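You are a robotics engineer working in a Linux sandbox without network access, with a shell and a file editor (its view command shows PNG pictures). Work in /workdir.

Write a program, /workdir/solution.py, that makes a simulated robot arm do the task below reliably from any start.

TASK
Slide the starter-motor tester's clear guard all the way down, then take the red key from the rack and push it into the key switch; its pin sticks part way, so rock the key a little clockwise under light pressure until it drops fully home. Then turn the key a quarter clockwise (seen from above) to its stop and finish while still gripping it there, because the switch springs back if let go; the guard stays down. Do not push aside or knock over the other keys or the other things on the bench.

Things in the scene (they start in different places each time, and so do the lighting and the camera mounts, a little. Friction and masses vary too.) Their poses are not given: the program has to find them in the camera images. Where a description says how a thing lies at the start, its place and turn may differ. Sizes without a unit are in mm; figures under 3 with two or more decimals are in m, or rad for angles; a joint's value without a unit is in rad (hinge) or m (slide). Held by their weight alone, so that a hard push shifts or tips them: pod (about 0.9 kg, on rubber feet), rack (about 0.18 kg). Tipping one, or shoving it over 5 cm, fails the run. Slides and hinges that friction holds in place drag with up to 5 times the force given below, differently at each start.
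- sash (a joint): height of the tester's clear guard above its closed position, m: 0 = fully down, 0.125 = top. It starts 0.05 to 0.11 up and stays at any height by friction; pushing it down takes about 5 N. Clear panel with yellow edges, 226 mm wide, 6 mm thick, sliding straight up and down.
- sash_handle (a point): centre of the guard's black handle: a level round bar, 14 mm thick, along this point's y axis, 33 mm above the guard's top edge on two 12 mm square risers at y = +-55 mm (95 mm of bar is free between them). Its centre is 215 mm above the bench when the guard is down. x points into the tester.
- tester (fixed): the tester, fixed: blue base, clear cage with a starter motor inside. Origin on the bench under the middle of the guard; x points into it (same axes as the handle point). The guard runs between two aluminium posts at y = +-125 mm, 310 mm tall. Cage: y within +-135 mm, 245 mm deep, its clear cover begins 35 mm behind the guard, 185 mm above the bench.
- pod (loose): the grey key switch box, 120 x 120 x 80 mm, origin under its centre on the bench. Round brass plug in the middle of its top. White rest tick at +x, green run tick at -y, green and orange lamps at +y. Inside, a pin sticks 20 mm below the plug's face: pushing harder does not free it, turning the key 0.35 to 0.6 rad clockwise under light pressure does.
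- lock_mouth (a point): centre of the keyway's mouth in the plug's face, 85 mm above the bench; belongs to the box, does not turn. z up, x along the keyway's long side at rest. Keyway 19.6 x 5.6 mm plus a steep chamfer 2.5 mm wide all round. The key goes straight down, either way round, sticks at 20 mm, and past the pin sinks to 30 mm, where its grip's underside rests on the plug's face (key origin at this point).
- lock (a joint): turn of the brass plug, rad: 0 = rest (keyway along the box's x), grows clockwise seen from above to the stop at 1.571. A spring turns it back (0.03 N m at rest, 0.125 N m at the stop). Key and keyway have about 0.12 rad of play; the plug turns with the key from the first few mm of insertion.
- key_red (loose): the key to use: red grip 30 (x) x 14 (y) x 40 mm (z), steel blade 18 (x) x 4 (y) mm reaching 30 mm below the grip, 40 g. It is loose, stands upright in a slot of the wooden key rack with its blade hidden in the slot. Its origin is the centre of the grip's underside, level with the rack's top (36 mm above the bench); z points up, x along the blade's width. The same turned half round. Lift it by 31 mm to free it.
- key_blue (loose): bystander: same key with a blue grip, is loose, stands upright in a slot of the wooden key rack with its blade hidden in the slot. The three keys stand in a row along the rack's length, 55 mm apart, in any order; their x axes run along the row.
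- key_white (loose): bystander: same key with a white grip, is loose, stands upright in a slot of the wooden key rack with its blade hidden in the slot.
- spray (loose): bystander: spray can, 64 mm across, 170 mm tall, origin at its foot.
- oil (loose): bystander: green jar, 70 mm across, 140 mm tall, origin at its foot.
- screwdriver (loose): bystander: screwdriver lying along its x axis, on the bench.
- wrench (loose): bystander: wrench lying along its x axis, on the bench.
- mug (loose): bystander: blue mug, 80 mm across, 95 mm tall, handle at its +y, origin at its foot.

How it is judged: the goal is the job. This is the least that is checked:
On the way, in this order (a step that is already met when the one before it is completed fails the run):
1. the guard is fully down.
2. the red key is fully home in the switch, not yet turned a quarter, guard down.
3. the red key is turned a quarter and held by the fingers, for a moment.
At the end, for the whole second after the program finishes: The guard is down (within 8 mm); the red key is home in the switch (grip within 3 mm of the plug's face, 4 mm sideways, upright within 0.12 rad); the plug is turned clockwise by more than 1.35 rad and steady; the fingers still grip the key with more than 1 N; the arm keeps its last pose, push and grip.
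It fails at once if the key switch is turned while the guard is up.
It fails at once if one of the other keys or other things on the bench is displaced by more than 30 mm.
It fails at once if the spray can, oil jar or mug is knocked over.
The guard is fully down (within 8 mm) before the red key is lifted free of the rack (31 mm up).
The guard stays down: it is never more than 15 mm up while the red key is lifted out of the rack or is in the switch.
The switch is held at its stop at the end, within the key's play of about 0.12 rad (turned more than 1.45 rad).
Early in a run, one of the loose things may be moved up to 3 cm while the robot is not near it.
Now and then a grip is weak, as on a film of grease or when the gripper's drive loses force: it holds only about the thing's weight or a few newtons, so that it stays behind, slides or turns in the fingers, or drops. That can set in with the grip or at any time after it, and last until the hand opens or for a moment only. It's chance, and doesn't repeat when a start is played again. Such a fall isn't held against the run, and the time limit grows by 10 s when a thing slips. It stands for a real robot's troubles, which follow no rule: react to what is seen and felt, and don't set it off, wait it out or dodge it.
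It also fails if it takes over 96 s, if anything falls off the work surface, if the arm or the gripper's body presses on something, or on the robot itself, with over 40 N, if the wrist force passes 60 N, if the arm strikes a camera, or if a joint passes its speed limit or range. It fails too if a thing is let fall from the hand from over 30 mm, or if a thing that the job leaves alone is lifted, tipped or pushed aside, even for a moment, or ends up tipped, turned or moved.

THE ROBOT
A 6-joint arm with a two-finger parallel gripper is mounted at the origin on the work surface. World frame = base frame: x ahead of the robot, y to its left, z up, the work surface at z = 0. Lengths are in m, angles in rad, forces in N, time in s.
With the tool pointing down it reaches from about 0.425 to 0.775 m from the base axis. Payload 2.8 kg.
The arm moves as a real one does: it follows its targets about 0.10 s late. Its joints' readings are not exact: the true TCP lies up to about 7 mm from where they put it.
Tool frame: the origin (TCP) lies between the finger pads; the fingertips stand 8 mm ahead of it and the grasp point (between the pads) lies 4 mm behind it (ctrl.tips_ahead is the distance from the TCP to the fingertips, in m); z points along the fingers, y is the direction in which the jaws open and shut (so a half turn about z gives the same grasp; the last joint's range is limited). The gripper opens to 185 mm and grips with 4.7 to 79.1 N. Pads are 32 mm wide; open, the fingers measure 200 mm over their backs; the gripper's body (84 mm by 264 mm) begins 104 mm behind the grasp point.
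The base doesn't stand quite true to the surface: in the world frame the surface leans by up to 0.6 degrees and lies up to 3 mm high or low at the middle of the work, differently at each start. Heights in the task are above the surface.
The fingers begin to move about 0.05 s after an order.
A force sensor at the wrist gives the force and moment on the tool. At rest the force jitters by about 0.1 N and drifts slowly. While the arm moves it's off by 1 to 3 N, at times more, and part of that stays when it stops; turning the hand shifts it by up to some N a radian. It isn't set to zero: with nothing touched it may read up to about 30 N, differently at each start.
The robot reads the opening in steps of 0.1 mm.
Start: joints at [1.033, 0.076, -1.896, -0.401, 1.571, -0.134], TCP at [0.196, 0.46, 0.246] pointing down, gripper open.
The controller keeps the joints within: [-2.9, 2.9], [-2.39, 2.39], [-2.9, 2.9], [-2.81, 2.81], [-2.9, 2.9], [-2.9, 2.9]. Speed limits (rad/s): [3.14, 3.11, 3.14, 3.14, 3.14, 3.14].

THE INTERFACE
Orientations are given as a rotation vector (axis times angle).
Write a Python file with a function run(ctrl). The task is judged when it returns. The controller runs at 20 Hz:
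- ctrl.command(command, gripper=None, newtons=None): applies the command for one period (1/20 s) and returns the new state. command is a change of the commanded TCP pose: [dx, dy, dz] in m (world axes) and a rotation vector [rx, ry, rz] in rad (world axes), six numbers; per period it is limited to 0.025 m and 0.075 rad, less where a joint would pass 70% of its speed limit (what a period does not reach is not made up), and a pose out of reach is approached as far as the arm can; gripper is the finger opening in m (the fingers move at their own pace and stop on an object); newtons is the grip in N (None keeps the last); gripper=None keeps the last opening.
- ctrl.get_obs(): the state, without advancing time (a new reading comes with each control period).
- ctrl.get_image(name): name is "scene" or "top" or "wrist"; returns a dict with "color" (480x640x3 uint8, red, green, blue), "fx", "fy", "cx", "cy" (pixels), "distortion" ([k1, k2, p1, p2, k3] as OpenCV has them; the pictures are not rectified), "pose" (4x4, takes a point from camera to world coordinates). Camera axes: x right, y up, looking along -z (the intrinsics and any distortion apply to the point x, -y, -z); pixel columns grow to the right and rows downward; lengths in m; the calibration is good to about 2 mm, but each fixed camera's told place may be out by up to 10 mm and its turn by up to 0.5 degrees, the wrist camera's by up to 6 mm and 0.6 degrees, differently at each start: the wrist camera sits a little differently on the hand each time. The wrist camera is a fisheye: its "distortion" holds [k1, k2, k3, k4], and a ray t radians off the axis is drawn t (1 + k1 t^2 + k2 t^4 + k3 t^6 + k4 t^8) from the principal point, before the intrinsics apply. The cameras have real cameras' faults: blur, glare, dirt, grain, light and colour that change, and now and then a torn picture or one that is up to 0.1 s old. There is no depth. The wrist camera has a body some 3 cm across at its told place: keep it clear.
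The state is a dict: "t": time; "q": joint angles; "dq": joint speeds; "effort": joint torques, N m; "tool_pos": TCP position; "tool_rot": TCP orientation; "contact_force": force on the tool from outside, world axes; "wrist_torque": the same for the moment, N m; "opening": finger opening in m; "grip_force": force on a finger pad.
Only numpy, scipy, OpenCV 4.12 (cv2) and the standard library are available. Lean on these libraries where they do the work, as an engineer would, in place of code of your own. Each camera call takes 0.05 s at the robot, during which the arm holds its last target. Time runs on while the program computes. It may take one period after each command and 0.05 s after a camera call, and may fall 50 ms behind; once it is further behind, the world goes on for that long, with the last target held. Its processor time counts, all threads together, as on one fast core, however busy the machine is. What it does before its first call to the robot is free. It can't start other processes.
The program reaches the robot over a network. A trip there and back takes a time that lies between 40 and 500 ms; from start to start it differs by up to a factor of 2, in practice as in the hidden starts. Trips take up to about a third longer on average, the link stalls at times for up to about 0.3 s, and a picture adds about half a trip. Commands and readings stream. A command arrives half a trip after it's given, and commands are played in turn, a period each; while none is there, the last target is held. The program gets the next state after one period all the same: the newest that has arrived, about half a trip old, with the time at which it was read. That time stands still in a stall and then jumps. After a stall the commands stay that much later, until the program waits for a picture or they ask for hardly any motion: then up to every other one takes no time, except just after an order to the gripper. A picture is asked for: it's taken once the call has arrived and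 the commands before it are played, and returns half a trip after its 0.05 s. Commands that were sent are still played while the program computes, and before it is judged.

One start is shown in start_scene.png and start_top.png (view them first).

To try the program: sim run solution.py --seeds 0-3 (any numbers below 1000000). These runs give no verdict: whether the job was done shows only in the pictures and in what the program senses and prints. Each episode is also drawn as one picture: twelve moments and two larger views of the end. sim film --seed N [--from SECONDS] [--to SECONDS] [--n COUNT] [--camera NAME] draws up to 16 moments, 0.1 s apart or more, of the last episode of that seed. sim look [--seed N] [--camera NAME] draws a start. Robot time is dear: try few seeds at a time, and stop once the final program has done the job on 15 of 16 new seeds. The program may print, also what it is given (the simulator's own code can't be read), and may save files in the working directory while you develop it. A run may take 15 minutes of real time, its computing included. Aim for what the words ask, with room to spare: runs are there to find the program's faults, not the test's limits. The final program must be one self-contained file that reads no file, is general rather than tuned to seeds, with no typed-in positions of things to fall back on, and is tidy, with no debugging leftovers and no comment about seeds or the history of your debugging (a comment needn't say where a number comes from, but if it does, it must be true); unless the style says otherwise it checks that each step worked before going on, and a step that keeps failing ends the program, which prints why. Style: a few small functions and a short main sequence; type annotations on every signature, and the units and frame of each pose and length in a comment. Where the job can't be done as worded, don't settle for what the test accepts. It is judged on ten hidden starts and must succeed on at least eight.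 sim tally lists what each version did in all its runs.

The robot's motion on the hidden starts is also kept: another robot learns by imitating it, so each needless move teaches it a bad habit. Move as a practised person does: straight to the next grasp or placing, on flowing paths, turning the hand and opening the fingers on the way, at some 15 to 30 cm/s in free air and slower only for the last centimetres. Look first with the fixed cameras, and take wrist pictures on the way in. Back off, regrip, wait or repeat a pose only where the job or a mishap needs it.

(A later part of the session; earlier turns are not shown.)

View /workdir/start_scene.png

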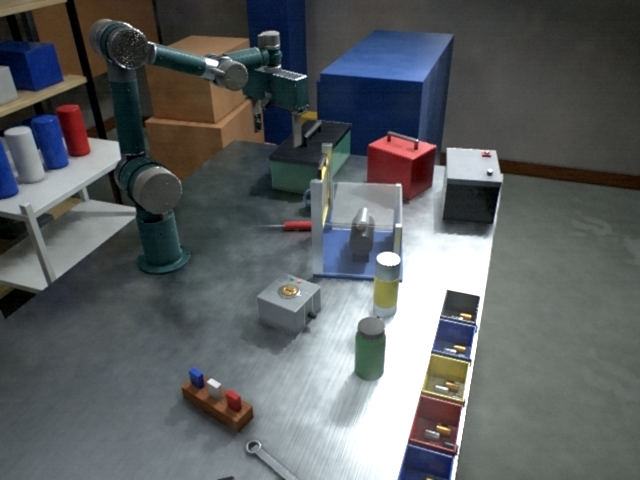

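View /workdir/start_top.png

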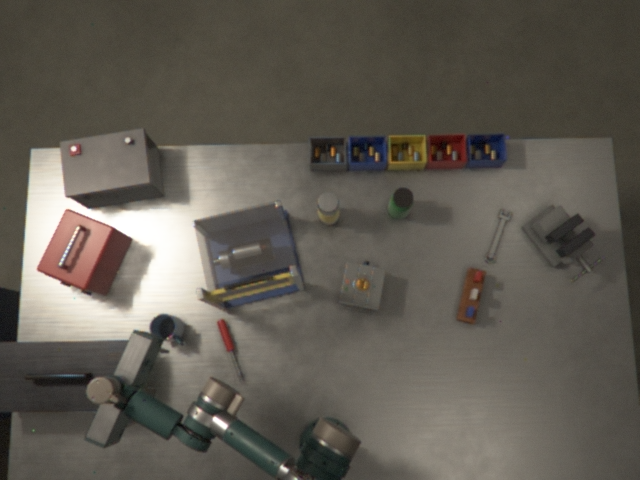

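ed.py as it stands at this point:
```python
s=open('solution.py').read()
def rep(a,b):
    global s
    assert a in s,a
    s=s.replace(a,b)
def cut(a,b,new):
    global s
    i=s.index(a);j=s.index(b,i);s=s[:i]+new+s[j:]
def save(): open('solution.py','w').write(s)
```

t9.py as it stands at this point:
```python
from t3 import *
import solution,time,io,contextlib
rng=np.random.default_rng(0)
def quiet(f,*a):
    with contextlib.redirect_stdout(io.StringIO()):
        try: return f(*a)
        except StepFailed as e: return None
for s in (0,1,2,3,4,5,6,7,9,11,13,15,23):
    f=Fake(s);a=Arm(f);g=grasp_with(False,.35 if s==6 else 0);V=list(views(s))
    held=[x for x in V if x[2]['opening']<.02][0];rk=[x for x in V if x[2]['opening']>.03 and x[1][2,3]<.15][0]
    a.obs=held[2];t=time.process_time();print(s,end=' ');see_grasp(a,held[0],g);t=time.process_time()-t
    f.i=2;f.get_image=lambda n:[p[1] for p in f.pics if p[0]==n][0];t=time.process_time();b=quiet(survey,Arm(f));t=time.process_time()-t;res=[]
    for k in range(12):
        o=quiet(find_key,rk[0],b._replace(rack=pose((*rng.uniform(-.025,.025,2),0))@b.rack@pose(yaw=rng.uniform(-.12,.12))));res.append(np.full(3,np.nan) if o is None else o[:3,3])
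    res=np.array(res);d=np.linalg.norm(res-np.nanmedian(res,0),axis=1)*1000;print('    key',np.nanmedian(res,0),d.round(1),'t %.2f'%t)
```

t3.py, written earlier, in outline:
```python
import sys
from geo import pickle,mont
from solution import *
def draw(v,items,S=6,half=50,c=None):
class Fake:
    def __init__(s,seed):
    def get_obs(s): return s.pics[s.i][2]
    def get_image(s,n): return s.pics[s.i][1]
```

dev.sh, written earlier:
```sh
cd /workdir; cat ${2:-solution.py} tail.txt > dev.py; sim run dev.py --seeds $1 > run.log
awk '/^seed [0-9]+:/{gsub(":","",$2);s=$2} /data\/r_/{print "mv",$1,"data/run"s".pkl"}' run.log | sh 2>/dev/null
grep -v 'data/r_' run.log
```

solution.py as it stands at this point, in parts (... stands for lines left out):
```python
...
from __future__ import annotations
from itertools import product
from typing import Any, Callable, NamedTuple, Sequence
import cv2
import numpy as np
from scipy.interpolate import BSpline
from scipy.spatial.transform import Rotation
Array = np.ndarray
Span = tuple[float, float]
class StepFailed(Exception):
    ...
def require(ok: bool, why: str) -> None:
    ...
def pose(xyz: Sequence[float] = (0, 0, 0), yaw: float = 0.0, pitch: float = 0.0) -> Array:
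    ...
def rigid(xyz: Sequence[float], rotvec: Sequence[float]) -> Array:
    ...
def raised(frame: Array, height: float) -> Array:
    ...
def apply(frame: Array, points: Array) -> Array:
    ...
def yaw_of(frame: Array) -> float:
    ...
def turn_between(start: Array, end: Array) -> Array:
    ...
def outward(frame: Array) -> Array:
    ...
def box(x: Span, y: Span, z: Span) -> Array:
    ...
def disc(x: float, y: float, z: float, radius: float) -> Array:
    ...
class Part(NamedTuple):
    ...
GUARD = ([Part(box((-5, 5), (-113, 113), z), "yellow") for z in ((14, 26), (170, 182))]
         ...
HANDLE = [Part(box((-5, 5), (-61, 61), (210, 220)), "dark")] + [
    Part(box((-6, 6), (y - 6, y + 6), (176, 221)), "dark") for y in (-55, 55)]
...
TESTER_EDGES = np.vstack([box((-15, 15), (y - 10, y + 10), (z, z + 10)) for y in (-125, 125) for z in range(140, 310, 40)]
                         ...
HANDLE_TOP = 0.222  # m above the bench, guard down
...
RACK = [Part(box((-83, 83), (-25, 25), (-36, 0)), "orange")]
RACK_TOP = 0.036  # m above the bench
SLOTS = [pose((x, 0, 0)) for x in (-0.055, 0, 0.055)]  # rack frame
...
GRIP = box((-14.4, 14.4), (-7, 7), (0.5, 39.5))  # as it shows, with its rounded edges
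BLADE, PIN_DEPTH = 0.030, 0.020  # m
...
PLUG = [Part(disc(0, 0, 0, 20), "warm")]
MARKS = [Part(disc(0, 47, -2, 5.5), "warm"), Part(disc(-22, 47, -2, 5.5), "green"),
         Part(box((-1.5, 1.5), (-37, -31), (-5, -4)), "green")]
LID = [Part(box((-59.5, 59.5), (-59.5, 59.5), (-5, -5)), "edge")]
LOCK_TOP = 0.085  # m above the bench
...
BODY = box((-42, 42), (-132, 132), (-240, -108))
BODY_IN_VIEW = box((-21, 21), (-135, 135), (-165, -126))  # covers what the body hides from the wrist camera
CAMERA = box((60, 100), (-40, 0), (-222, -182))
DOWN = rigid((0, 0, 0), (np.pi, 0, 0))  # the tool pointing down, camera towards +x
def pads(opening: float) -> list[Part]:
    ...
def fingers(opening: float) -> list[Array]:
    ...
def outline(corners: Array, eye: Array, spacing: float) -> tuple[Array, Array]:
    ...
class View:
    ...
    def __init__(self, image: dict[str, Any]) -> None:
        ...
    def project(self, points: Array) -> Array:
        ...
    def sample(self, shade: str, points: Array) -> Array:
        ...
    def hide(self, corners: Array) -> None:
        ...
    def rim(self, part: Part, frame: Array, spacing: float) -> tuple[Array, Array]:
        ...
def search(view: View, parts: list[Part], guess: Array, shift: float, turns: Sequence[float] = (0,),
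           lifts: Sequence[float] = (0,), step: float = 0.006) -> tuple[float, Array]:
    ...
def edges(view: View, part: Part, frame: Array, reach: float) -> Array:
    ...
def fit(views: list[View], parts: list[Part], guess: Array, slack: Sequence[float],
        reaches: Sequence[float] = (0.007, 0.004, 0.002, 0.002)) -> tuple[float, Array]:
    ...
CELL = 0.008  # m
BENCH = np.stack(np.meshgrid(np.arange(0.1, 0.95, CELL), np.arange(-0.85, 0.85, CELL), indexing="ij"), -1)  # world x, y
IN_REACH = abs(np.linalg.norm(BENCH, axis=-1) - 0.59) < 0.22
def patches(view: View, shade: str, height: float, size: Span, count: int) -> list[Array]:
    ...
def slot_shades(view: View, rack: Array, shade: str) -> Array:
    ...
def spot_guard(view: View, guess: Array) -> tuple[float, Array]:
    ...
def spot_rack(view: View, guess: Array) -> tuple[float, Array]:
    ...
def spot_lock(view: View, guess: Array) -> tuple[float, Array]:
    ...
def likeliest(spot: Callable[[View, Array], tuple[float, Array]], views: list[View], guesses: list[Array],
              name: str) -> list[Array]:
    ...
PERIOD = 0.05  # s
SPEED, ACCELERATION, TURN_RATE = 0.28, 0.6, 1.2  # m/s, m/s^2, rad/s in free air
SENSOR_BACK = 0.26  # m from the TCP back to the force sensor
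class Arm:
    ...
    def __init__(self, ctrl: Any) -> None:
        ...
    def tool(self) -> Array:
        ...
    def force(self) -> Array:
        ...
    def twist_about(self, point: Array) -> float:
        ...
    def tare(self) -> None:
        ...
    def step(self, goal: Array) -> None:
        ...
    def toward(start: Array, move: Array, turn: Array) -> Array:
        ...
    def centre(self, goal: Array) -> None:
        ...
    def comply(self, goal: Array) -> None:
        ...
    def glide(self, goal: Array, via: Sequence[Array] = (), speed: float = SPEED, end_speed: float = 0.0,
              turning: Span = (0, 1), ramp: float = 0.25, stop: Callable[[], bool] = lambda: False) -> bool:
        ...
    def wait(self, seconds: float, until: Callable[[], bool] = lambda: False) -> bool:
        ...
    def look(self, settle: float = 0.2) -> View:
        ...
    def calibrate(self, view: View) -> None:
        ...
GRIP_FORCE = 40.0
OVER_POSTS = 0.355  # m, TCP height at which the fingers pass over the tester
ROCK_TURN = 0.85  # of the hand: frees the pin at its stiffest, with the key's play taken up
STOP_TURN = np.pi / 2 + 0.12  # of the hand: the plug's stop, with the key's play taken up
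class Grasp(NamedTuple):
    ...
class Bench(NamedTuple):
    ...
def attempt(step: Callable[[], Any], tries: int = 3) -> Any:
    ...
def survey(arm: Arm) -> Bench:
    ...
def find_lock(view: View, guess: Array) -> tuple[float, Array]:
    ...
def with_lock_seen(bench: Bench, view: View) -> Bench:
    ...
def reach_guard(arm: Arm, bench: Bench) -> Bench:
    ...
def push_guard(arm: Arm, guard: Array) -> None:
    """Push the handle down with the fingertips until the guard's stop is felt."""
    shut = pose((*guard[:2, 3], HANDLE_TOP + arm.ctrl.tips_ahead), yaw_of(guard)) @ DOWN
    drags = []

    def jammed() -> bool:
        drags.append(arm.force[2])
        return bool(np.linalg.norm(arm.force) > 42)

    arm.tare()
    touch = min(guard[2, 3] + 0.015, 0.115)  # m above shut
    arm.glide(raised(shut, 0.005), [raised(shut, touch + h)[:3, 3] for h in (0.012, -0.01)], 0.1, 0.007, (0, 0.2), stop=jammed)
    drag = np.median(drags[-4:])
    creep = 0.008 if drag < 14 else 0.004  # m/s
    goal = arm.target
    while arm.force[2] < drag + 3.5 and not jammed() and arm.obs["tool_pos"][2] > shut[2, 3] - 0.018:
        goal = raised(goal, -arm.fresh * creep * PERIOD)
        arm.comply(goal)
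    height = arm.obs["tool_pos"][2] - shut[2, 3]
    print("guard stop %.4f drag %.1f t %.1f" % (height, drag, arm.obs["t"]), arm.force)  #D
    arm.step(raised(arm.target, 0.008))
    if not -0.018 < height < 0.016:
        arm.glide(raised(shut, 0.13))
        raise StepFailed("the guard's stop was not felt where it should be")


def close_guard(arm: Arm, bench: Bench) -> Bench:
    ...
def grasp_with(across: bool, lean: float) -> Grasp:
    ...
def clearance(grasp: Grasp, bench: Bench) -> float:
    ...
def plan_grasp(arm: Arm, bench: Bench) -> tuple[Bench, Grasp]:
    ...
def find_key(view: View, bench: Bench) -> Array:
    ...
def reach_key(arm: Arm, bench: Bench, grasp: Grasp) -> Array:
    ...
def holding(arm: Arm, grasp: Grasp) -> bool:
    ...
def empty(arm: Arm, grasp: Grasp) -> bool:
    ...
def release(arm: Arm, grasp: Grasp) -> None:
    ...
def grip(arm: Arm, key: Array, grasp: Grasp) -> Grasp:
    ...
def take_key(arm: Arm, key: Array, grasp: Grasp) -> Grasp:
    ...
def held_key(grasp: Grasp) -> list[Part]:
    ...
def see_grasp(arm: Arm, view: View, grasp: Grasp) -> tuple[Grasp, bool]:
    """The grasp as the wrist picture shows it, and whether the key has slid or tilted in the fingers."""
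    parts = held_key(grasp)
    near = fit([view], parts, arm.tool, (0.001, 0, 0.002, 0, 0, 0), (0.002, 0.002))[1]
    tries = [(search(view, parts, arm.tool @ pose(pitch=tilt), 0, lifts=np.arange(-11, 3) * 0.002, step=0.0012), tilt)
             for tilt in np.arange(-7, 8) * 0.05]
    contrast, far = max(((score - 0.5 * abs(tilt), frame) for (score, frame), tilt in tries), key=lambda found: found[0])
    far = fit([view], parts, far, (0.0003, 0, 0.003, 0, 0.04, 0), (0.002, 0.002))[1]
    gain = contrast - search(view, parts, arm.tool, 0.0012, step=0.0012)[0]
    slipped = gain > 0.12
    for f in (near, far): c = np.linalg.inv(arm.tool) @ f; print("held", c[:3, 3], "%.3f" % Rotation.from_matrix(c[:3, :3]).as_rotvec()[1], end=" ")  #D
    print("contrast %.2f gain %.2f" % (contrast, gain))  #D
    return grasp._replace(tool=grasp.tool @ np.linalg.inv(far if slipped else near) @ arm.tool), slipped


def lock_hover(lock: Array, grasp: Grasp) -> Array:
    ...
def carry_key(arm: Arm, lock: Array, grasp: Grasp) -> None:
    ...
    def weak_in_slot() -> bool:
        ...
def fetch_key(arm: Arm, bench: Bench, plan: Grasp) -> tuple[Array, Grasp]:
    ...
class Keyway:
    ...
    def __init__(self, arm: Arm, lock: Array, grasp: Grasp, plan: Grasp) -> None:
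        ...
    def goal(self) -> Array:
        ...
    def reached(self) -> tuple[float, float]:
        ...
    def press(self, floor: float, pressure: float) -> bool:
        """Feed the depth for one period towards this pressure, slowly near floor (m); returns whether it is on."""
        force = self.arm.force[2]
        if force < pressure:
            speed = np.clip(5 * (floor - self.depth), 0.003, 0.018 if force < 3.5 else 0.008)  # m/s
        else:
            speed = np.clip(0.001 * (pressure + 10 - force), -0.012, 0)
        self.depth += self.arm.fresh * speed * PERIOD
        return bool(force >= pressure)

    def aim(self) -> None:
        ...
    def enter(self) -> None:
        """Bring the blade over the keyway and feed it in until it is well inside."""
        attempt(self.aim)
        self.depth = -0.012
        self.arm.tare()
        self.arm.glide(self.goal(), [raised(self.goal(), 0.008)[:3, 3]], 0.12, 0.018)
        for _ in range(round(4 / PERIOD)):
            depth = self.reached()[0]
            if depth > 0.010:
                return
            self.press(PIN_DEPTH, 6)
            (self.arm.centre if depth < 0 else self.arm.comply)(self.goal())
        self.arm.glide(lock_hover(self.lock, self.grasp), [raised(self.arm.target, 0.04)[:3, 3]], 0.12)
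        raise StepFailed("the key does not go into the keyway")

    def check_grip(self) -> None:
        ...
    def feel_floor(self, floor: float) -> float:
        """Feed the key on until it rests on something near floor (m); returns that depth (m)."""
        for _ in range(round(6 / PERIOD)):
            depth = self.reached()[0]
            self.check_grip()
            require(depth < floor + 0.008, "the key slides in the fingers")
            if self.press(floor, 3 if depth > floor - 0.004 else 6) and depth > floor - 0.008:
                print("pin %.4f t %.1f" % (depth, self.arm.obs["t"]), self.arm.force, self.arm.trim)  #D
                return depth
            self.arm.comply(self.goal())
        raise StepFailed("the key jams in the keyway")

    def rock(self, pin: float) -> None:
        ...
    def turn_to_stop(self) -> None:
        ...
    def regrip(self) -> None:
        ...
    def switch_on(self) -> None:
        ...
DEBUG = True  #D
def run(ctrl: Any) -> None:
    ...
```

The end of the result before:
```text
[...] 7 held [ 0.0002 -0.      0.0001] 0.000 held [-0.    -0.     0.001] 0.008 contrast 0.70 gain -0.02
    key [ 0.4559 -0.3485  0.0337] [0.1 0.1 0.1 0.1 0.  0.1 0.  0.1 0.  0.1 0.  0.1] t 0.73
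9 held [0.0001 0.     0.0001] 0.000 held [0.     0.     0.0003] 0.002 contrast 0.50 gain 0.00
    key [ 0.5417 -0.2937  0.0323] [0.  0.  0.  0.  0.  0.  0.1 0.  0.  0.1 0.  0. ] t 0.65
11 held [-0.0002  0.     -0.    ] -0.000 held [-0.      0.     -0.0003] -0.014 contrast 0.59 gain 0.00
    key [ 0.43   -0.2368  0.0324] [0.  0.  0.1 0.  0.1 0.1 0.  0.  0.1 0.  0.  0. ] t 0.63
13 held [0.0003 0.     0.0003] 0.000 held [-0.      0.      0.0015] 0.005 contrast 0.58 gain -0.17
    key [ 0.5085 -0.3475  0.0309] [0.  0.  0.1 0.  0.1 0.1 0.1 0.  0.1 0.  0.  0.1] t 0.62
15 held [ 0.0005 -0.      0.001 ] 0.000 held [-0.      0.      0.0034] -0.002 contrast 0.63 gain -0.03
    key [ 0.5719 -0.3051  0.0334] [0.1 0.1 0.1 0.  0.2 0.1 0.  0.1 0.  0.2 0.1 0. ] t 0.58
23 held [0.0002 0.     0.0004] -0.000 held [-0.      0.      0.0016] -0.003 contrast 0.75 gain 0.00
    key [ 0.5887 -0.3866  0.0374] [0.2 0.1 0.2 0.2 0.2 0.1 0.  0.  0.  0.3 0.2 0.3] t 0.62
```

```bash
cd /workdir; python3 - <<'E'
from ed import *
cut("    near = fit(","    for f in (near",'''    near = fit([view], parts, arm.tool, (0.001, 0, 0.002, 0, 0, 0), (0.003, 0.002))[1]
    tries = [(*search(view, parts, arm.tool @ pose(pitch=tilt), 0, lifts=np.arange(-11, 3) * 0.002, step=0.0012), tilt)
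             for tilt in np.arange(-7, 8) * 0.05]
    contrast, far, tilt = max(tries, key=lambda found: found[0] - 0.5 * abs(found[2]))
    far = fit([view], parts, far, (0.0003, 0, 0.003, 0, 0.04, 0), (0.002, 0.002))[1]
    gain = contrast - search(view, parts, arm.tool, 0, step=0.0012)[0]
    slipped = gain > 0.2 and (abs(far - arm.tool)[2, 3] > 0.005 or abs(tilt) > 0.07)
''')
save()
E
python3 t9.py | grep held | cut -c1-130 | sed -n 5,7p; sh dev.sh 11,4,8,10,12,14 > o.log; grep -v " cmd " o.log | grep -v "drawn\|printed\|survey"
```

```text
4 held [-0.0001  0.     -0.    ] -0.000 held [-0.      0.      0.0005] -0.010 contrast 0.66 gain 0.20
5 held [0.0008 0.     0.0011] 0.000 held [0.     0.     0.0065] 0.053 contrast 0.59 gain 0.51
6 held [ 0.0001 -0.      0.    ] 0.000 held [ 0.0007 -0.      0.0014] -0.052 contrast 0.46 gain 0.12
seed 11: ran (29.46 s, 0.14 s of it while the program computed)
  peaks (forces smoothed over 0.04 s; joint_speed as a share of its limit): {'wrist_N': 47.29, 'joint_speed': 0.45}
    guard 0.80 [0.5176 0.2125 0.0626] -0.135
    lock 0.57 [ 0.4269 -0.0525  0.085 ] 0.633 dz -0.0000
    guard stop -0.0082 drag 8.5 t 7.5 [-5.4171 -2.7259 15.1491]
    lock 1.00 [ 0.4189 -0.0276  0.0849] -0.306 dz -0.0001
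    clear [-0.009 -0.009 -0.009 -0.003 -0.009  0.014 -0.009  0.028 -0.004  0.043 -0.004  0.059]
    key 0.89 [ 0.4322 -0.2371  0.0307] 0.102 [-0.0199  0.647  -0.2735] [-0.0003 -0.0002  0.    ]
    grip t 15.1 [ 0.0008  0.0006 -0.0006]
    held [-0.0004  0.     -0.0001] 0.000 held [-0.0042  0.      0.0092] -0.010 contrast 0.72 gain 0.09
    lock 1.00 [ 0.4206 -0.026   0.0799] -0.300 dz 0.0002
    pin 0.0207 t 21.0 [-0.8645 -0.1344  3.198 ] [-0.0002 -0.0001  0.    ]
    seat 0.0308 turn 0.45 t 23.9 [-4.8486 -0.7711  4.8814]
    stop 1.722 1.763 t 27.4 [-0.5746  5.084   9.4238] 0.080
seed 4: ran (25.52 s, 0.33 s of it while the program computed)
  peaks (forces smoothed over 0.04 s; joint_speed as a share of its limit): {'wrist_N': 43.99, 'joint_speed': 0.32}
    guard 0.58 [0.5638 0.2276 0.0789] 0.173
    lock 0.77 [ 0.5104 -0.0585  0.085 ] -0.276 dz -0.0000
    guard stop -0.0024 drag 8.9 t 7.1 [-3.9484 -1.7428 13.5959]
    lock 0.99 [ 0.5288 -0.065   0.085 ] -0.264 dz 0.0000
    clear [0.026 0.025 0.03  0.03  0.031 0.03  0.034 0.03  0.044 0.033 0.048 0.042]
    key 0.94 [ 0.5448 -0.2496  0.0343] -0.086 [-0.0165  0.5397 -0.5458] [ 0.0001 -0.0004  0.    ]
    grip t 13.3 [ 0.0005 -0.0006 -0.0009]
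    held [0.0003 0.     0.0003] -0.000 held [-0.      0.      0.0033] -0.037 contrast 0.60 gain 0.19
    lock 0.99 [ 0.53   -0.065   0.0833] -0.278 dz 0.0001
    pin 0.0201 t 18.9 [-0.8252 -0.1647  3.0736] [-0.0006 -0.0007  0.    ]
    seat 0.0300 turn 0.54 t 21.4 [3.486  5.2716 4.5911]
    stop 1.704 1.742 t 23.5 [13.8011  0.7809  9.2397] 0.070
seed 8: ran (24.83 s, 0.2 s of it while the program computed)
  peaks (forces smoothed over 0.04 s; joint_speed as a share of its limit): {'wrist_N': 34.92, 'joint_speed': 0.32}
    guard 0.72 [0.5446 0.3359 0.0598] 0.106
    lock 0.96 [ 0.6042 -0.1544  0.085 ] -0.107 dz 0.0000
    guard stop -0.0055 drag 9.0 t 7.0 [-7.3022 -2.2701 15.4193]
    key 0.94 [ 0.4983 -0.2823  0.0319] -0.299 [ 0.6219 -0.5861 -0.0762] [-0.055  0.     0.   ]
    grip t 12.5 [-0.0004  0.     -0.0009]
    held [0.0001 0.     0.0002] 0.000 held [0.     0.     0.0004] 0.001 contrast 0.73 gain 0.00
    lock 1.00 [ 0.6074 -0.1513  0.0809] -0.122 dz 0.0000
    pin 0.0213 t 18.4 [-0.4728  2.0604  3.8858] [-0.0008 -0.001   0.    ]
    seat 0.0312 turn 0.48 t 20.8 [0.6442 6.663  6.6577]
    stop 1.700 1.735 t 22.9 [16.5129  5.0721 10.7948] 0.079
seed 10: ran (24.52 s, 0.14 s of it while the program computed)
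  peaks (forces smoothed over 0.04 s; joint_speed as a share of its limit): {'wrist_N': 52.37, 'joint_speed': 0.32}
    guard 0.67 [0.6653 0.2533 0.0665] 0.002
    lock 0.89 [ 0.5355 -0.0897  0.085 ] 0.266 dz 0.0000
    guard stop -0.0034 drag 9.1 t 7.6 [-7.2335  3.8072 13.9879]
    key 0.92 [ 0.6228 -0.2197  0.0357] 0.345 [-0.4041  0.0036  0.5577] [ 0.0552 -0.0004  0.    ]
    grip t 12.8 [ 0.0003 -0.0001 -0.0008]
    held [-0.0001  0.      0.0004] -0.000 held [-0.     -0.      0.0006] -0.012 contrast 0.72 gain 0.00
    lock 1.00 [ 0.5442 -0.1101  0.0848] 0.276 dz 0.0001
    pin 0.0184 t 17.8 [-0.8851  0.046   3.4834] [-0.0002 -0.0007  0.    ]
    seat 0.0283 turn 0.57 t 20.1 [-1.0653  1.6887  5.7312]
    stop 1.722 1.763 t 22.4 [-3.0413 -0.3671 12.2334] 0.094
seed 12: ran (24.94 s, 0.18 s of it while the program computed)
  peaks (forces smoothed over 0.04 s; joint_speed as a share of its limit): {'wrist_N': 36.94, 'joint_speed': 0.48}
    guard 0.89 [0.6421 0.2177 0.0851] 0.009
    lock 1.00 [ 0.4832 -0.071   0.085 ] -0.308 dz -0.0000
    guard stop -0.0045 drag 9.4 t 7.8 [-4.3321 -2.5432 13.4601]
    key 0.76 [ 0.5321 -0.2292  0.0339] 0.317 [ 0.754   0.0373 -0.731 ] [-0.0551 -0.0004  0.    ]
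    grip t 12.8 [ 0.0002 -0.0001 -0.0008]
    held [ 0.0002  0.     -0.    ] -0.000 held [0.     0.     0.0002] 0.012 contrast 0.67 gain 0.00
    lock 1.00 [ 0.4845 -0.072   0.083 ] -0.323 dz 0.0001
    pin 0.0205 t 18.4 [-1.1422  0.4044  4.1602] [-0.0006 -0.0005  0.    ]
    seat 0.0304 turn 0.51 t 20.8 [1.3778 4.8039 4.8816]
    stop 1.711 1.744 t 23.0 [7.6986 0.6657 7.1134] 0.091
seed 14: ran (26.02 s, 0.14 s of it while the program computed)
  peaks (forces smoothed over 0.04 s; joint_speed as a share of its limit): {'wrist_N': 26.94, 'joint_speed': 0.32}
    guard 0.78 [0.4978 0.3965 0.0459] 0.065
    lock 1.00 [0.6036 0.0009 0.085 ] 0.154 dz -0.0000
    guard stop -0.0068 drag 8.8 t 6.5 [-3.6024 -3.3584 13.4835]
    key 0.77 [ 0.3996 -0.3875  0.036 ] -0.850 [ 0.717  -0.6595 -0.0559] [-0.0554 -0.0003  0.    ]
    grip t 12.3 [ 0.     -0.0004 -0.0009]
    held [0.0008 0.     0.0012] 0.000 held [ 0.     -0.      0.0045] 0.006 contrast 0.74 gain 0.18
    lock 1.00 [ 0.6275 -0.0061  0.0848] 0.166 dz -0.0002
    pin 0.0216 t 19.5 [-0.7333  0.39    3.5237] [-0.0006 -0.0011  0.    ]
    seat 0.0315 turn 0.60 t 21.9 [-1.2709  2.8412  5.2184]
    stop 1.706 1.755 t 24.1 [ 1.1529  2.7597 11.7073] 0.061
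6 run
```

```bash
cd /workdir; cat > t10.py <<'E'
from t3 import *
for s in map(int,sys.argv[1:]):
    f=Fake(s);Z=f.log[0][2]['tool_pos']+np.cumsum([c[:3] for c,g,o in f.log],0);t=np.array([o['t'] for c,g,o in f.log]);F=np.array([o['contact_force'] for c,g,o in f.log])
    F=F-F[np.searchsorted(t,4.1)];n=np.linalg.norm(F,axis=1)*(t>4)*(t<10);k=n.argmax();print('seed',s)
    for i in range(k-12,k+5): print('%.2f'%t[i],Z[i],f.log[i][2]['tool_pos'],F[i].round(1),f.log[i][2]['effort'][1:4].round(0))
E
python3 t10.py 10 11 4
```

```text
seed 10
7.42 [0.6636 0.2557 0.2199] [0.6649 0.2552 0.2275] [-2.2  4.9  8.9] [-22.   9.  -7.]
7.47 [0.6636 0.2557 0.2195] [0.6649 0.2552 0.2271] [-2.3  5.2  8.8] [-22.   9.  -6.]
7.52 [0.6636 0.2558 0.2191] [0.6649 0.2552 0.2267] [-2.6  4.8  9. ] [-22.   9.  -7.]
7.57 [0.6636 0.2559 0.2187] [0.665  0.2553 0.2266] [-7.5  3.6 14.5] [-21.   8.  -7.]
7.60 [0.6636 0.2559 0.2267] [0.6651 0.2553 0.2266] [-9.4  3.  16.3] [-20.   7.  -7.]
7.65 [0.6636 0.2559 0.2282] [0.6651 0.2553 0.2265] [-12.6   2.1  19.3] [-19.   7.  -7.]
7.70 [0.6636 0.2559 0.2312] [0.6652 0.2553 0.2265] [-15.8   1.   22.7] [-18.   6.  -7.]
7.75 [0.6636 0.2558 0.2357] [0.6652 0.2553 0.2264] [-18.7  -0.6  26.1] [-17.   6.  -8.]
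7.80 [0.6636 0.2555 0.2416] [0.6653 0.2554 0.2264] [-21.8  -2.7  29.3] [-16.   5.  -8.]
7.85 [0.6636 0.255  0.2491] [0.6653 0.2554 0.2263] [-25.2  -4.   32.9] [-15.   5.  -8.]
7.90 [0.6636 0.254  0.2581] [0.6653 0.2554 0.2263] [-28.7  -5.6  36.4] [-14.   4.  -8.]
7.95 [0.6637 0.2523 0.2684] [0.6654 0.2555 0.2262] [-32.2  -7.1  40.2] [-13.   4.  -8.]
8.02 [0.6637 0.2497 0.2801] [0.6654 0.2555 0.2262] [-31.4  -7.4  41.3] [-24.  22.  -1.]
8.07 [0.6638 0.2456 0.293 ] [0.6649 0.2553 0.2266] [-3.   1.2 11.8] [-31.  22.  -1.]
8.12 [0.664  0.2398 0.3057] [0.664  0.255  0.2269] [-0.2  0.4  0.5] [-36.  26.  -3.]
8.15 [0.6642 0.2324 0.3176] [0.6632 0.2547 0.227 ] [-0.2  0.5 -0.2] [-41.  30.  -3.]
8.20 [0.6644 0.2232 0.3281] [0.6623 0.2545 0.2282] [-0.8  0.3 -0.7] [-51.  33.  -3.]
seed 11
7.26 [0.5164 0.2123 0.2174] [0.5183 0.211  0.2232] [ 0.6 -0.5  7.4] [-12.   8.  -7.]
7.32 [0.5164 0.2123 0.217 ] [0.5183 0.211  0.2227] [ 0.4 -0.7  7.5] [-12.   8.  -7.]
7.34 [0.5164 0.2123 0.2166] [0.5183 0.211  0.2225] [ 0.7 -0.5  7.3] [-12.   8.  -7.]
7.37 [0.5164 0.2123 0.2162] [0.5183 0.2109 0.2223] [ 0.7 -0.6  7.1] [-12.   8.  -7.]
7.47 [0.5164 0.2123 0.2158] [0.5184 0.211  0.2218] [-4.6 -2.3 14.4] [-10.   7.  -7.]
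7.50 [0.5164 0.2123 0.2238] [0.5185 0.211  0.2218] [-6.5 -2.2 16.1] [-8.  7. -7.]
7.57 [0.5164 0.2123 0.2253] [0.5185 0.211  0.2217] [-9.9 -3.2 20. ] [-6.  6. -7.]
7.62 [0.5164 0.2122 0.2283] [0.5186 0.211  0.2217] [-12.8  -4.1  23.2] [-4.  6. -7.]
7.66 [0.5164 0.2122 0.2328] [0.5186 0.211  0.2216] [-15.2  -4.7  25.9] [-3.  6. -7.]
7.71 [0.5163 0.212  0.2388] [0.5187 0.211  0.2216] [-18.2  -5.6  29.2] [-1.  6. -7.]
7.76 [0.5162 0.2117 0.2463] [0.5187 0.211  0.2215] [-21.4  -6.1  32.6] [ 1.  5. -7.]
7.78 [0.516  0.211  0.2553] [0.5187 0.211  0.2215] [-22.3  -6.7  33.8] [ 1.  5. -8.]
7.87 [0.5157 0.21   0.2658] [0.5188 0.2111 0.2215] [-26.   -8.1  38.6] [-6. 11. -5.]
7.92 [0.5151 0.2083 0.2776] [0.5185 0.211  0.2216] [-8.2 -2.9 25.2] [-24.  22.   1.]
7.97 [0.5142 0.2056 0.2908] [0.5177 0.2108 0.2221] [2.3 0.7 1.7] [-33.  21.  -1.]
8.02 [0.513  0.2017 0.3042] [0.5163 0.2104 0.2221] [ 0.8  0.4 -1.1] [-40.  26.  -2.]
8.07 [0.5113 0.1965 0.3171] [0.5149 0.21   0.2232] [ 0.4 -0.1 -2.5] [-46.  31.  -3.]
seed 4
6.88 [0.5614 0.2273 0.2222] [0.5632 0.2278 0.2294] [ 0.8 -0.1  8.3] [-15.   8.  -6.]
6.94 [0.5614 0.2273 0.2218] [0.5631 0.2277 0.2289] [ 0.7 -0.1  8.5] [-15.   8.  -6.]
6.99 [0.5614 0.2273 0.2214] [0.5631 0.2277 0.2285] [ 0.8 -0.3  8.2] [-15.   8.  -6.]
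7.03 [0.5614 0.2273 0.221 ] [0.5631 0.2277 0.2282] [ 0.3 -0.1  8.4] [-15.   8.  -6.]
7.08 [0.5614 0.2273 0.2206] [0.5631 0.2277 0.2278] [ 0.3 -0.3  8.5] [-15.   8.  -6.]
7.12 [0.5614 0.2273 0.2202] [0.5632 0.2278 0.2276] [-3.5 -1.5 13.7] [-13.   7.  -6.]
7.17 [0.5614 0.2273 0.2282] [0.5633 0.2278 0.2275] [-6.1 -2.3 16.1] [-12.   7.  -7.]
7.22 [0.5614 0.2273 0.2297] [0.5633 0.2278 0.2275] [-8.8 -3.2 19.1] [-10.   7.  -7.]
7.27 [0.5614 0.2273 0.2327] [0.5634 0.2278 0.2275] [-11.8  -4.   22.5] [-9.  6. -7.]
7.29 [0.5614 0.2272 0.2372] [0.5634 0.2278 0.2274] [-13.2  -4.5  24.1] [-8.  6. -7.]
7.38 [0.5614 0.227  0.2432] [0.5635 0.2279 0.2274] [-18.2  -6.   29.4] [-6.  6. -7.]
7.44 [0.5613 0.2266 0.2507] [0.5635 0.2279 0.2273] [-22.3  -7.7  33.6] [-4.  5. -7.]
7.49 [0.5612 0.2259 0.2597] [0.5636 0.2279 0.2273] [-24.5  -8.5  36.9] [-7.  8. -6.]
7.53 [0.5611 0.2247 0.2701] [0.5634 0.2279 0.2273] [-18.1  -6.5  34.9] [-25.  23.   0.]
7.58 [0.5608 0.2227 0.2819] [0.5629 0.2277 0.2277] [4.3 0.9 4.3] [-33.  21.  -0.]
7.64 [0.5603 0.2195 0.295 ] [0.5616 0.2273 0.2278] [1.7 1.  1.2] [-42.  25.  -2.]
7.68 [0.5596 0.2149 0.3082] [0.5604 0.227  0.2282] [ 0.4 -0.  -1.3] [-47.  30.  -3.]
```

```bash
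cd /workdir; python3 - <<'E'
from ed import *
cut("    drags = []","    print(\"guard stop",'''    drags = []

    def jammed() -> bool:
        drags.append(arm.force[2])
        return bool(np.linalg.norm(arm.force) > 42)

    arm.tare()
    touch = min(guard[2, 3] + 0.015, 0.115)  # m above shut
    via = [raised(shut, touch + above)[:3, 3] for above in (0.012, -0.01)]
    arm.glide(raised(shut, 0.005), via, 0.1, 0.012, (0, 0.2), stop=jammed)
    goal, height = arm.target, np.inf  # m above shut, as read
    while not jammed() and drags[-1] < np.median(drags[-14:]) + 2.2 and height > -0.018:
        height = arm.obs["tool_pos"][2] - shut[2, 3]
        creep = np.clip(1.5 * (height - 0.003), 0.004, 0.012) * (1 if drags[-1] < 15 else 0.7)  # m/s
        goal = raised(goal, -arm.fresh * creep * PERIOD)
        arm.comply(goal)
    drag = np.median(drags[-14:])  #D
''')
rep("speed = np.clip(5 * (floor - self.depth), 0.003, 0.018 if force < 3.5 else 0.008)  # m/s","wary = force > 3.5 or self.slipped\n            speed = np.clip(5 * (floor - self.depth), 0.003, 0.007 if wary else 0.018)  # m/s")
rep("for _ in range(round(4 / PERIOD)):\n            depth = self.reached()[0]\n            if depth > 0.010","for _ in range(round(6 / PERIOD)):\n            depth = self.reached()[0]\n            if depth > 0.010")
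save()
E
cat > pk.sh <<'E'
python3 - <<'P'
import re,numpy as np
m=0
for l in open('/workdir/o.log'):
    if ' cmd ' in l:
        m=max(m,np.linalg.norm(np.fromstring(re.findall(r'\[(.*?)\]',l)[1],sep=' ')));continue
    if l.startswith('    stop'): l=l.rstrip()+' keypeak %.0f\n'%m;m=0
    if not re.search('drawn|printed|survey',l): print(l.replace('(forces smoothed over 0.04 s; joint_speed as a share of its limit)',''),end='')
P
E
sh dev.sh 10,16,17,18,19,20,21,22 > o.log; sh pk.sh
```

```text
seed 10: ran (26.11 s, 0.22 s of it while the program computed)
  peaks : {'wrist_N': 13.35, 'joint_speed': 0.32}
    guard 0.68 [0.6653 0.2534 0.0665] 0.002
    lock 0.92 [ 0.5355 -0.0896  0.085 ] 0.266 dz 0.0000
    guard stop inf drag 5.1 t 5.4 [-3.8588 -0.1017  7.7646]
    trying again: the guard's stop was not felt where it should be
    guard 0.33 [0.674  0.2663 0.0613] 0.006
    lock 0.84 [ 0.5423 -0.1093  0.0851] 0.269 dz 0.0001
    guard stop 0.0125 drag -0.8 t 9.1 [-3.8555 -1.5184  7.4346]
    key 0.87 [ 0.6229 -0.2196  0.0359] 0.343 [-0.3962 -0.0046  0.5633] [ 0.0552 -0.0006  0.    ]
    grip t 14.2 [ 0.0003  0.0003 -0.0008]
    held [0.0003 0.     0.0009] -0.000 held [-0.0001 -0.      0.0051] -0.077 contrast 0.84 gain 0.10
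    lock 1.00 [ 0.5444 -0.1102  0.0849] 0.279 dz 0.0001
    pin 0.0189 t 19.3 [-0.7168  0.355   3.2271] [-0.0002 -0.001   0.    ]
    seat 0.0288 turn 0.57 t 21.7 [-0.411   4.5995  5.7254]
    stop 1.723 1.763 t 24.0 [-1.4234  2.4743 11.2953] 0.118 keypeak 13
seed 16: ran (24.1 s, 0.13 s of it while the program computed)
  peaks : {'wrist_N': 18.54, 'joint_speed': 0.32}
    guard 0.79 [0.5169 0.2506 0.0349] 0.031
    lock 0.43 [ 0.511 -0.083  0.085] 0.272 dz -0.0000
    guard stop -0.0032 drag 8.0 t 7.4 [-1.961  -2.7349 11.666 ]
    key 0.98 [ 0.5422 -0.2335  0.0351] 0.425 [ 0.5152 -0.5263  0.034 ] [-0.0552 -0.0002  0.    ]
    grip t 12.4 [ 0.0008 -0.0004 -0.0009]
    held [ 0.0001 -0.      0.    ] -0.000 held [0.     0.     0.0002] 0.004 contrast 0.73 gain 0.00
    lock 1.00 [ 0.5143 -0.0785  0.0842] 0.287 dz 0.0001
    pin 0.0207 t 17.8 [-0.5924 -0.0317  3.7233] [-0.0002 -0.001   0.    ]
    seat 0.0306 turn 0.48 t 19.9 [-2.2903  6.2938  4.7309]
    stop 1.724 1.753 t 22.2 [-1.3823 12.0096  9.5868] 0.085 keypeak 17
seed 17: ran (25.36 s, 0.2 s of it while the program computed)
  peaks : {'wrist_N': 21.64, 'joint_speed': 0.32}
    guard 0.81 [0.4978 0.2632 0.1021] -0.487
    lock 0.78 [ 0.4784 -0.1766  0.085 ] 0.064 dz 0.0000
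    guard stop -0.0009 drag 8.4 t 8.2 [-3.205  -0.4677 11.9757]
    key 0.98 [ 0.6091 -0.4063  0.0315] 0.123 [ 0.6407 -0.0612 -0.6916] [-0.0551  0.0001  0.    ]
    grip t 13.8 [ 0.0002 -0.0004 -0.001 ]
    held [ 0.      0.     -0.0001] 0.000 held [-0.     -0.      0.0005] 0.003 contrast 0.67 gain 0.27
    lock 1.00 [ 0.4833 -0.1879  0.0806] 0.082 dz 0.0001
    pin 0.0175 t 18.7 [-1.318   0.9374  5.1656] [-0.0008 -0.0006  0.    ]
    seat 0.0273 turn 0.54 t 20.9 [-0.3946  3.7662  5.5707]
    stop 1.726 1.766 t 23.3 [ 1.8566 -0.6391  7.1855] 0.081 keypeak 13
seed 18: ran (29.0 s, 0.25 s of it while the program computed)
  peaks : {'wrist_N': 12.69, 'joint_speed': 0.32}
    guard 0.83 [0.6    0.3446 0.0585] -0.102
    lock 0.94 [0.5505 0.034  0.0851] 0.050 dz 0.0001
    guard stop inf drag 0.1 t 5.3 [-6.1617 -2.7362  8.2402]
    trying again: the guard's stop was not felt where it should be
    guard 0.52 [0.6073 0.3395 0.0548] -0.107
    lock 0.92 [0.5505 0.0339 0.0851] 0.047 dz 0.0001
    guard stop 0.0135 drag 0.2 t 8.9 [-2.8142  0.0479  7.1391]
    lock 1.00 [0.5532 0.0361 0.0852] 0.048 dz 0.0001
    clear [0.034 0.034 0.033 0.04  0.033 0.042 0.028 0.049 0.025 0.06  0.022 0.073]
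    key 0.85 [ 0.471  -0.3966  0.0336] -0.133 [-0.3365 -0.0022  0.4519] [ 0.0551 -0.      0.    ]
    grip t 15.9 [ 0.0002 -0.0003 -0.0009]
    held [0.0007 0.     0.0007] 0.000 held [-0.      0.      0.0043] -0.003 contrast 0.45 gain 0.11
    lock 1.00 [0.5535 0.036  0.0828] 0.059 dz 0.0002
    pin 0.0194 t 22.4 [-0.9959 -0.1886  4.2486] [-0.0007 -0.0009  0.    ]
    seat 0.0293 turn 0.54 t 24.6 [0.1844 2.6435 5.0498]
    stop 1.719 1.760 t 26.9 [ 7.6193 -0.7406  9.5928] 0.076 keypeak 13
seed 19: ran (28.44 s, 0.23 s of it while the program computed)
  peaks : {'wrist_N': 23.24, 'joint_speed': 0.32}
    guard 0.84 [0.4712 0.2258 0.0767] -0.175
    lock 1.00 [ 0.3973 -0.1303  0.085 ] 0.020 dz -0.0000
    guard stop -0.0032 drag 7.8 t 7.6 [-5.0284 -1.71   12.9027]
    key 0.94 [ 0.4836 -0.2954  0.0339] -0.056 [-0.1093  0.0436  0.5797] [ 0.0552 -0.0002  0.    ]
    grip t 12.7 [ 0.0001 -0.0001 -0.0008]
    trying again: the key slipped in the fingers
    key 0.91 [ 0.4845 -0.2952  0.0346] -0.052 [-0.1498  0.0453  0.6332] [ 0.0552 -0.0002  0.    ]
    grip t 16.5 [ 0.0001 -0.0003 -0.0008]
    held [-0.0001  0.     -0.0001] 0.000 held [-0.     -0.     -0.0003] -0.002 contrast 0.65 gain 0.00
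    lock 1.00 [ 0.418  -0.1184  0.0837] 0.025 dz 0.0001
    pin 0.0187 t 22.0 [-0.3309  0.6376  3.2128] [-0.0007 -0.0006  0.    ]
    seat 0.0286 turn 0.51 t 24.2 [-1.1159  2.6899  5.2765]
    stop 1.715 1.750 t 26.5 [-7.7804  0.6492 12.6959] 0.082 keypeak 16
seed 20: ran (27.12 s, 0.17 s of it while the program computed)
  peaks : {'wrist_N': 22.12, 'joint_speed': 0.32}
    guard 0.82 [0.5574 0.1758 0.0818] 0.208
    lock 0.52 [ 0.4288 -0.0979  0.085 ] -1.380 dz -0.0000
    guard stop -0.0050 drag 8.1 t 8.4 [-2.7682 -1.9273 10.6579]
    key 0.89 [ 0.4123 -0.3914  0.0319] -0.496 [-0.3706  0.5991 -0.0388] [ 0.0001 -0.0004  0.    ]
    grip t 13.9 [ 0.0005 -0.0008 -0.0009]
    held [0.0009 0.     0.0011] -0.000 held [ 0.     -0.      0.0041] 0.018 contrast 0.72 gain 0.22
    lock 1.00 [ 0.4307 -0.0994  0.0811] 0.384 dz 0.0002
    pin 0.0222 t 20.4 [-2.9747  0.0376  4.1062] [-0.0003 -0.0009  0.    ]
    seat 0.0321 turn 0.54 t 22.7 [0.1945 0.7295 5.8104]
    stop 1.716 1.772 t 25.1 [ 5.1242 -8.108   8.036 ] 0.042 keypeak 18
seed 21: ran (25.59 s, 0.2 s of it while the program computed)
  peaks : {'wrist_N': 21.64, 'joint_speed': 0.32}
    guard 0.88 [0.4716 0.2368 0.0791] -0.374
    lock 0.90 [ 0.438  -0.1098  0.0851] -0.301 dz 0.0001
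    guard stop -0.0027 drag 8.1 t 8.2 [-2.5393 -1.1619 10.3829]
    key 0.87 [ 0.4979 -0.2166  0.0353] -0.133 [-0.1348 -0.7079  0.8239] [ 0.0551 -0.0001  0.    ]
    grip t 13.3 [ 0.0003 -0.0001 -0.0009]
    held [ 0.0008 -0.      0.0009] 0.000 held [0.    0.    0.003] 0.017 contrast 0.63 gain 0.05
    lock 1.00 [ 0.4393 -0.1047  0.0845] -0.311 dz 0.0003
    pin 0.0197 t 18.8 [-0.7302  0.1707  3.2457] [-0.0008 -0.0006  0.    ]
    seat 0.0295 turn 0.54 t 21.2 [-1.4135  1.8817  5.1853]
    stop 1.717 1.760 t 23.5 [ 1.8952  0.2644 11.9338] 0.068 keypeak 17
seed 22: ran (26.59 s, 0.17 s of it while the program computed)
  peaks : {'wrist_N': 19.61, 'joint_speed': 0.32}
    guard 0.82 [0.4979 0.2863 0.072 ] 0.056
    lock 0.99 [ 0.446  -0.0773  0.0851] 0.272 dz 0.0001
    guard stop -0.0064 drag 8.2 t 8.9 [-3.6112 -1.481  11.3543]
    key 0.94 [ 0.502  -0.3298  0.0344] -0.333 [-0.0603 -0.8014  0.7934] [ 0.0552 -0.      0.    ]
    grip t 14.2 [ 0.0008 -0.0015 -0.0009]
    held [0.0004 0.     0.0004] -0.000 held [-0.     -0.      0.0017] 0.008 contrast 0.75 gain 0.19
    lock 1.00 [ 0.4632 -0.0867  0.0834] 0.271 dz -0.0000
    pin 0.0197 t 20.1 [-0.9102  0.0924  3.3907] [-0.0007 -0.0007  0.    ]
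    seat 0.0296 turn 0.51 t 22.3 [-1.6717  4.5488  5.4102]
    stop 1.713 1.762 t 24.6 [-3.2885  5.1614 12.24  ] 0.061 keypeak 14
8 run
```

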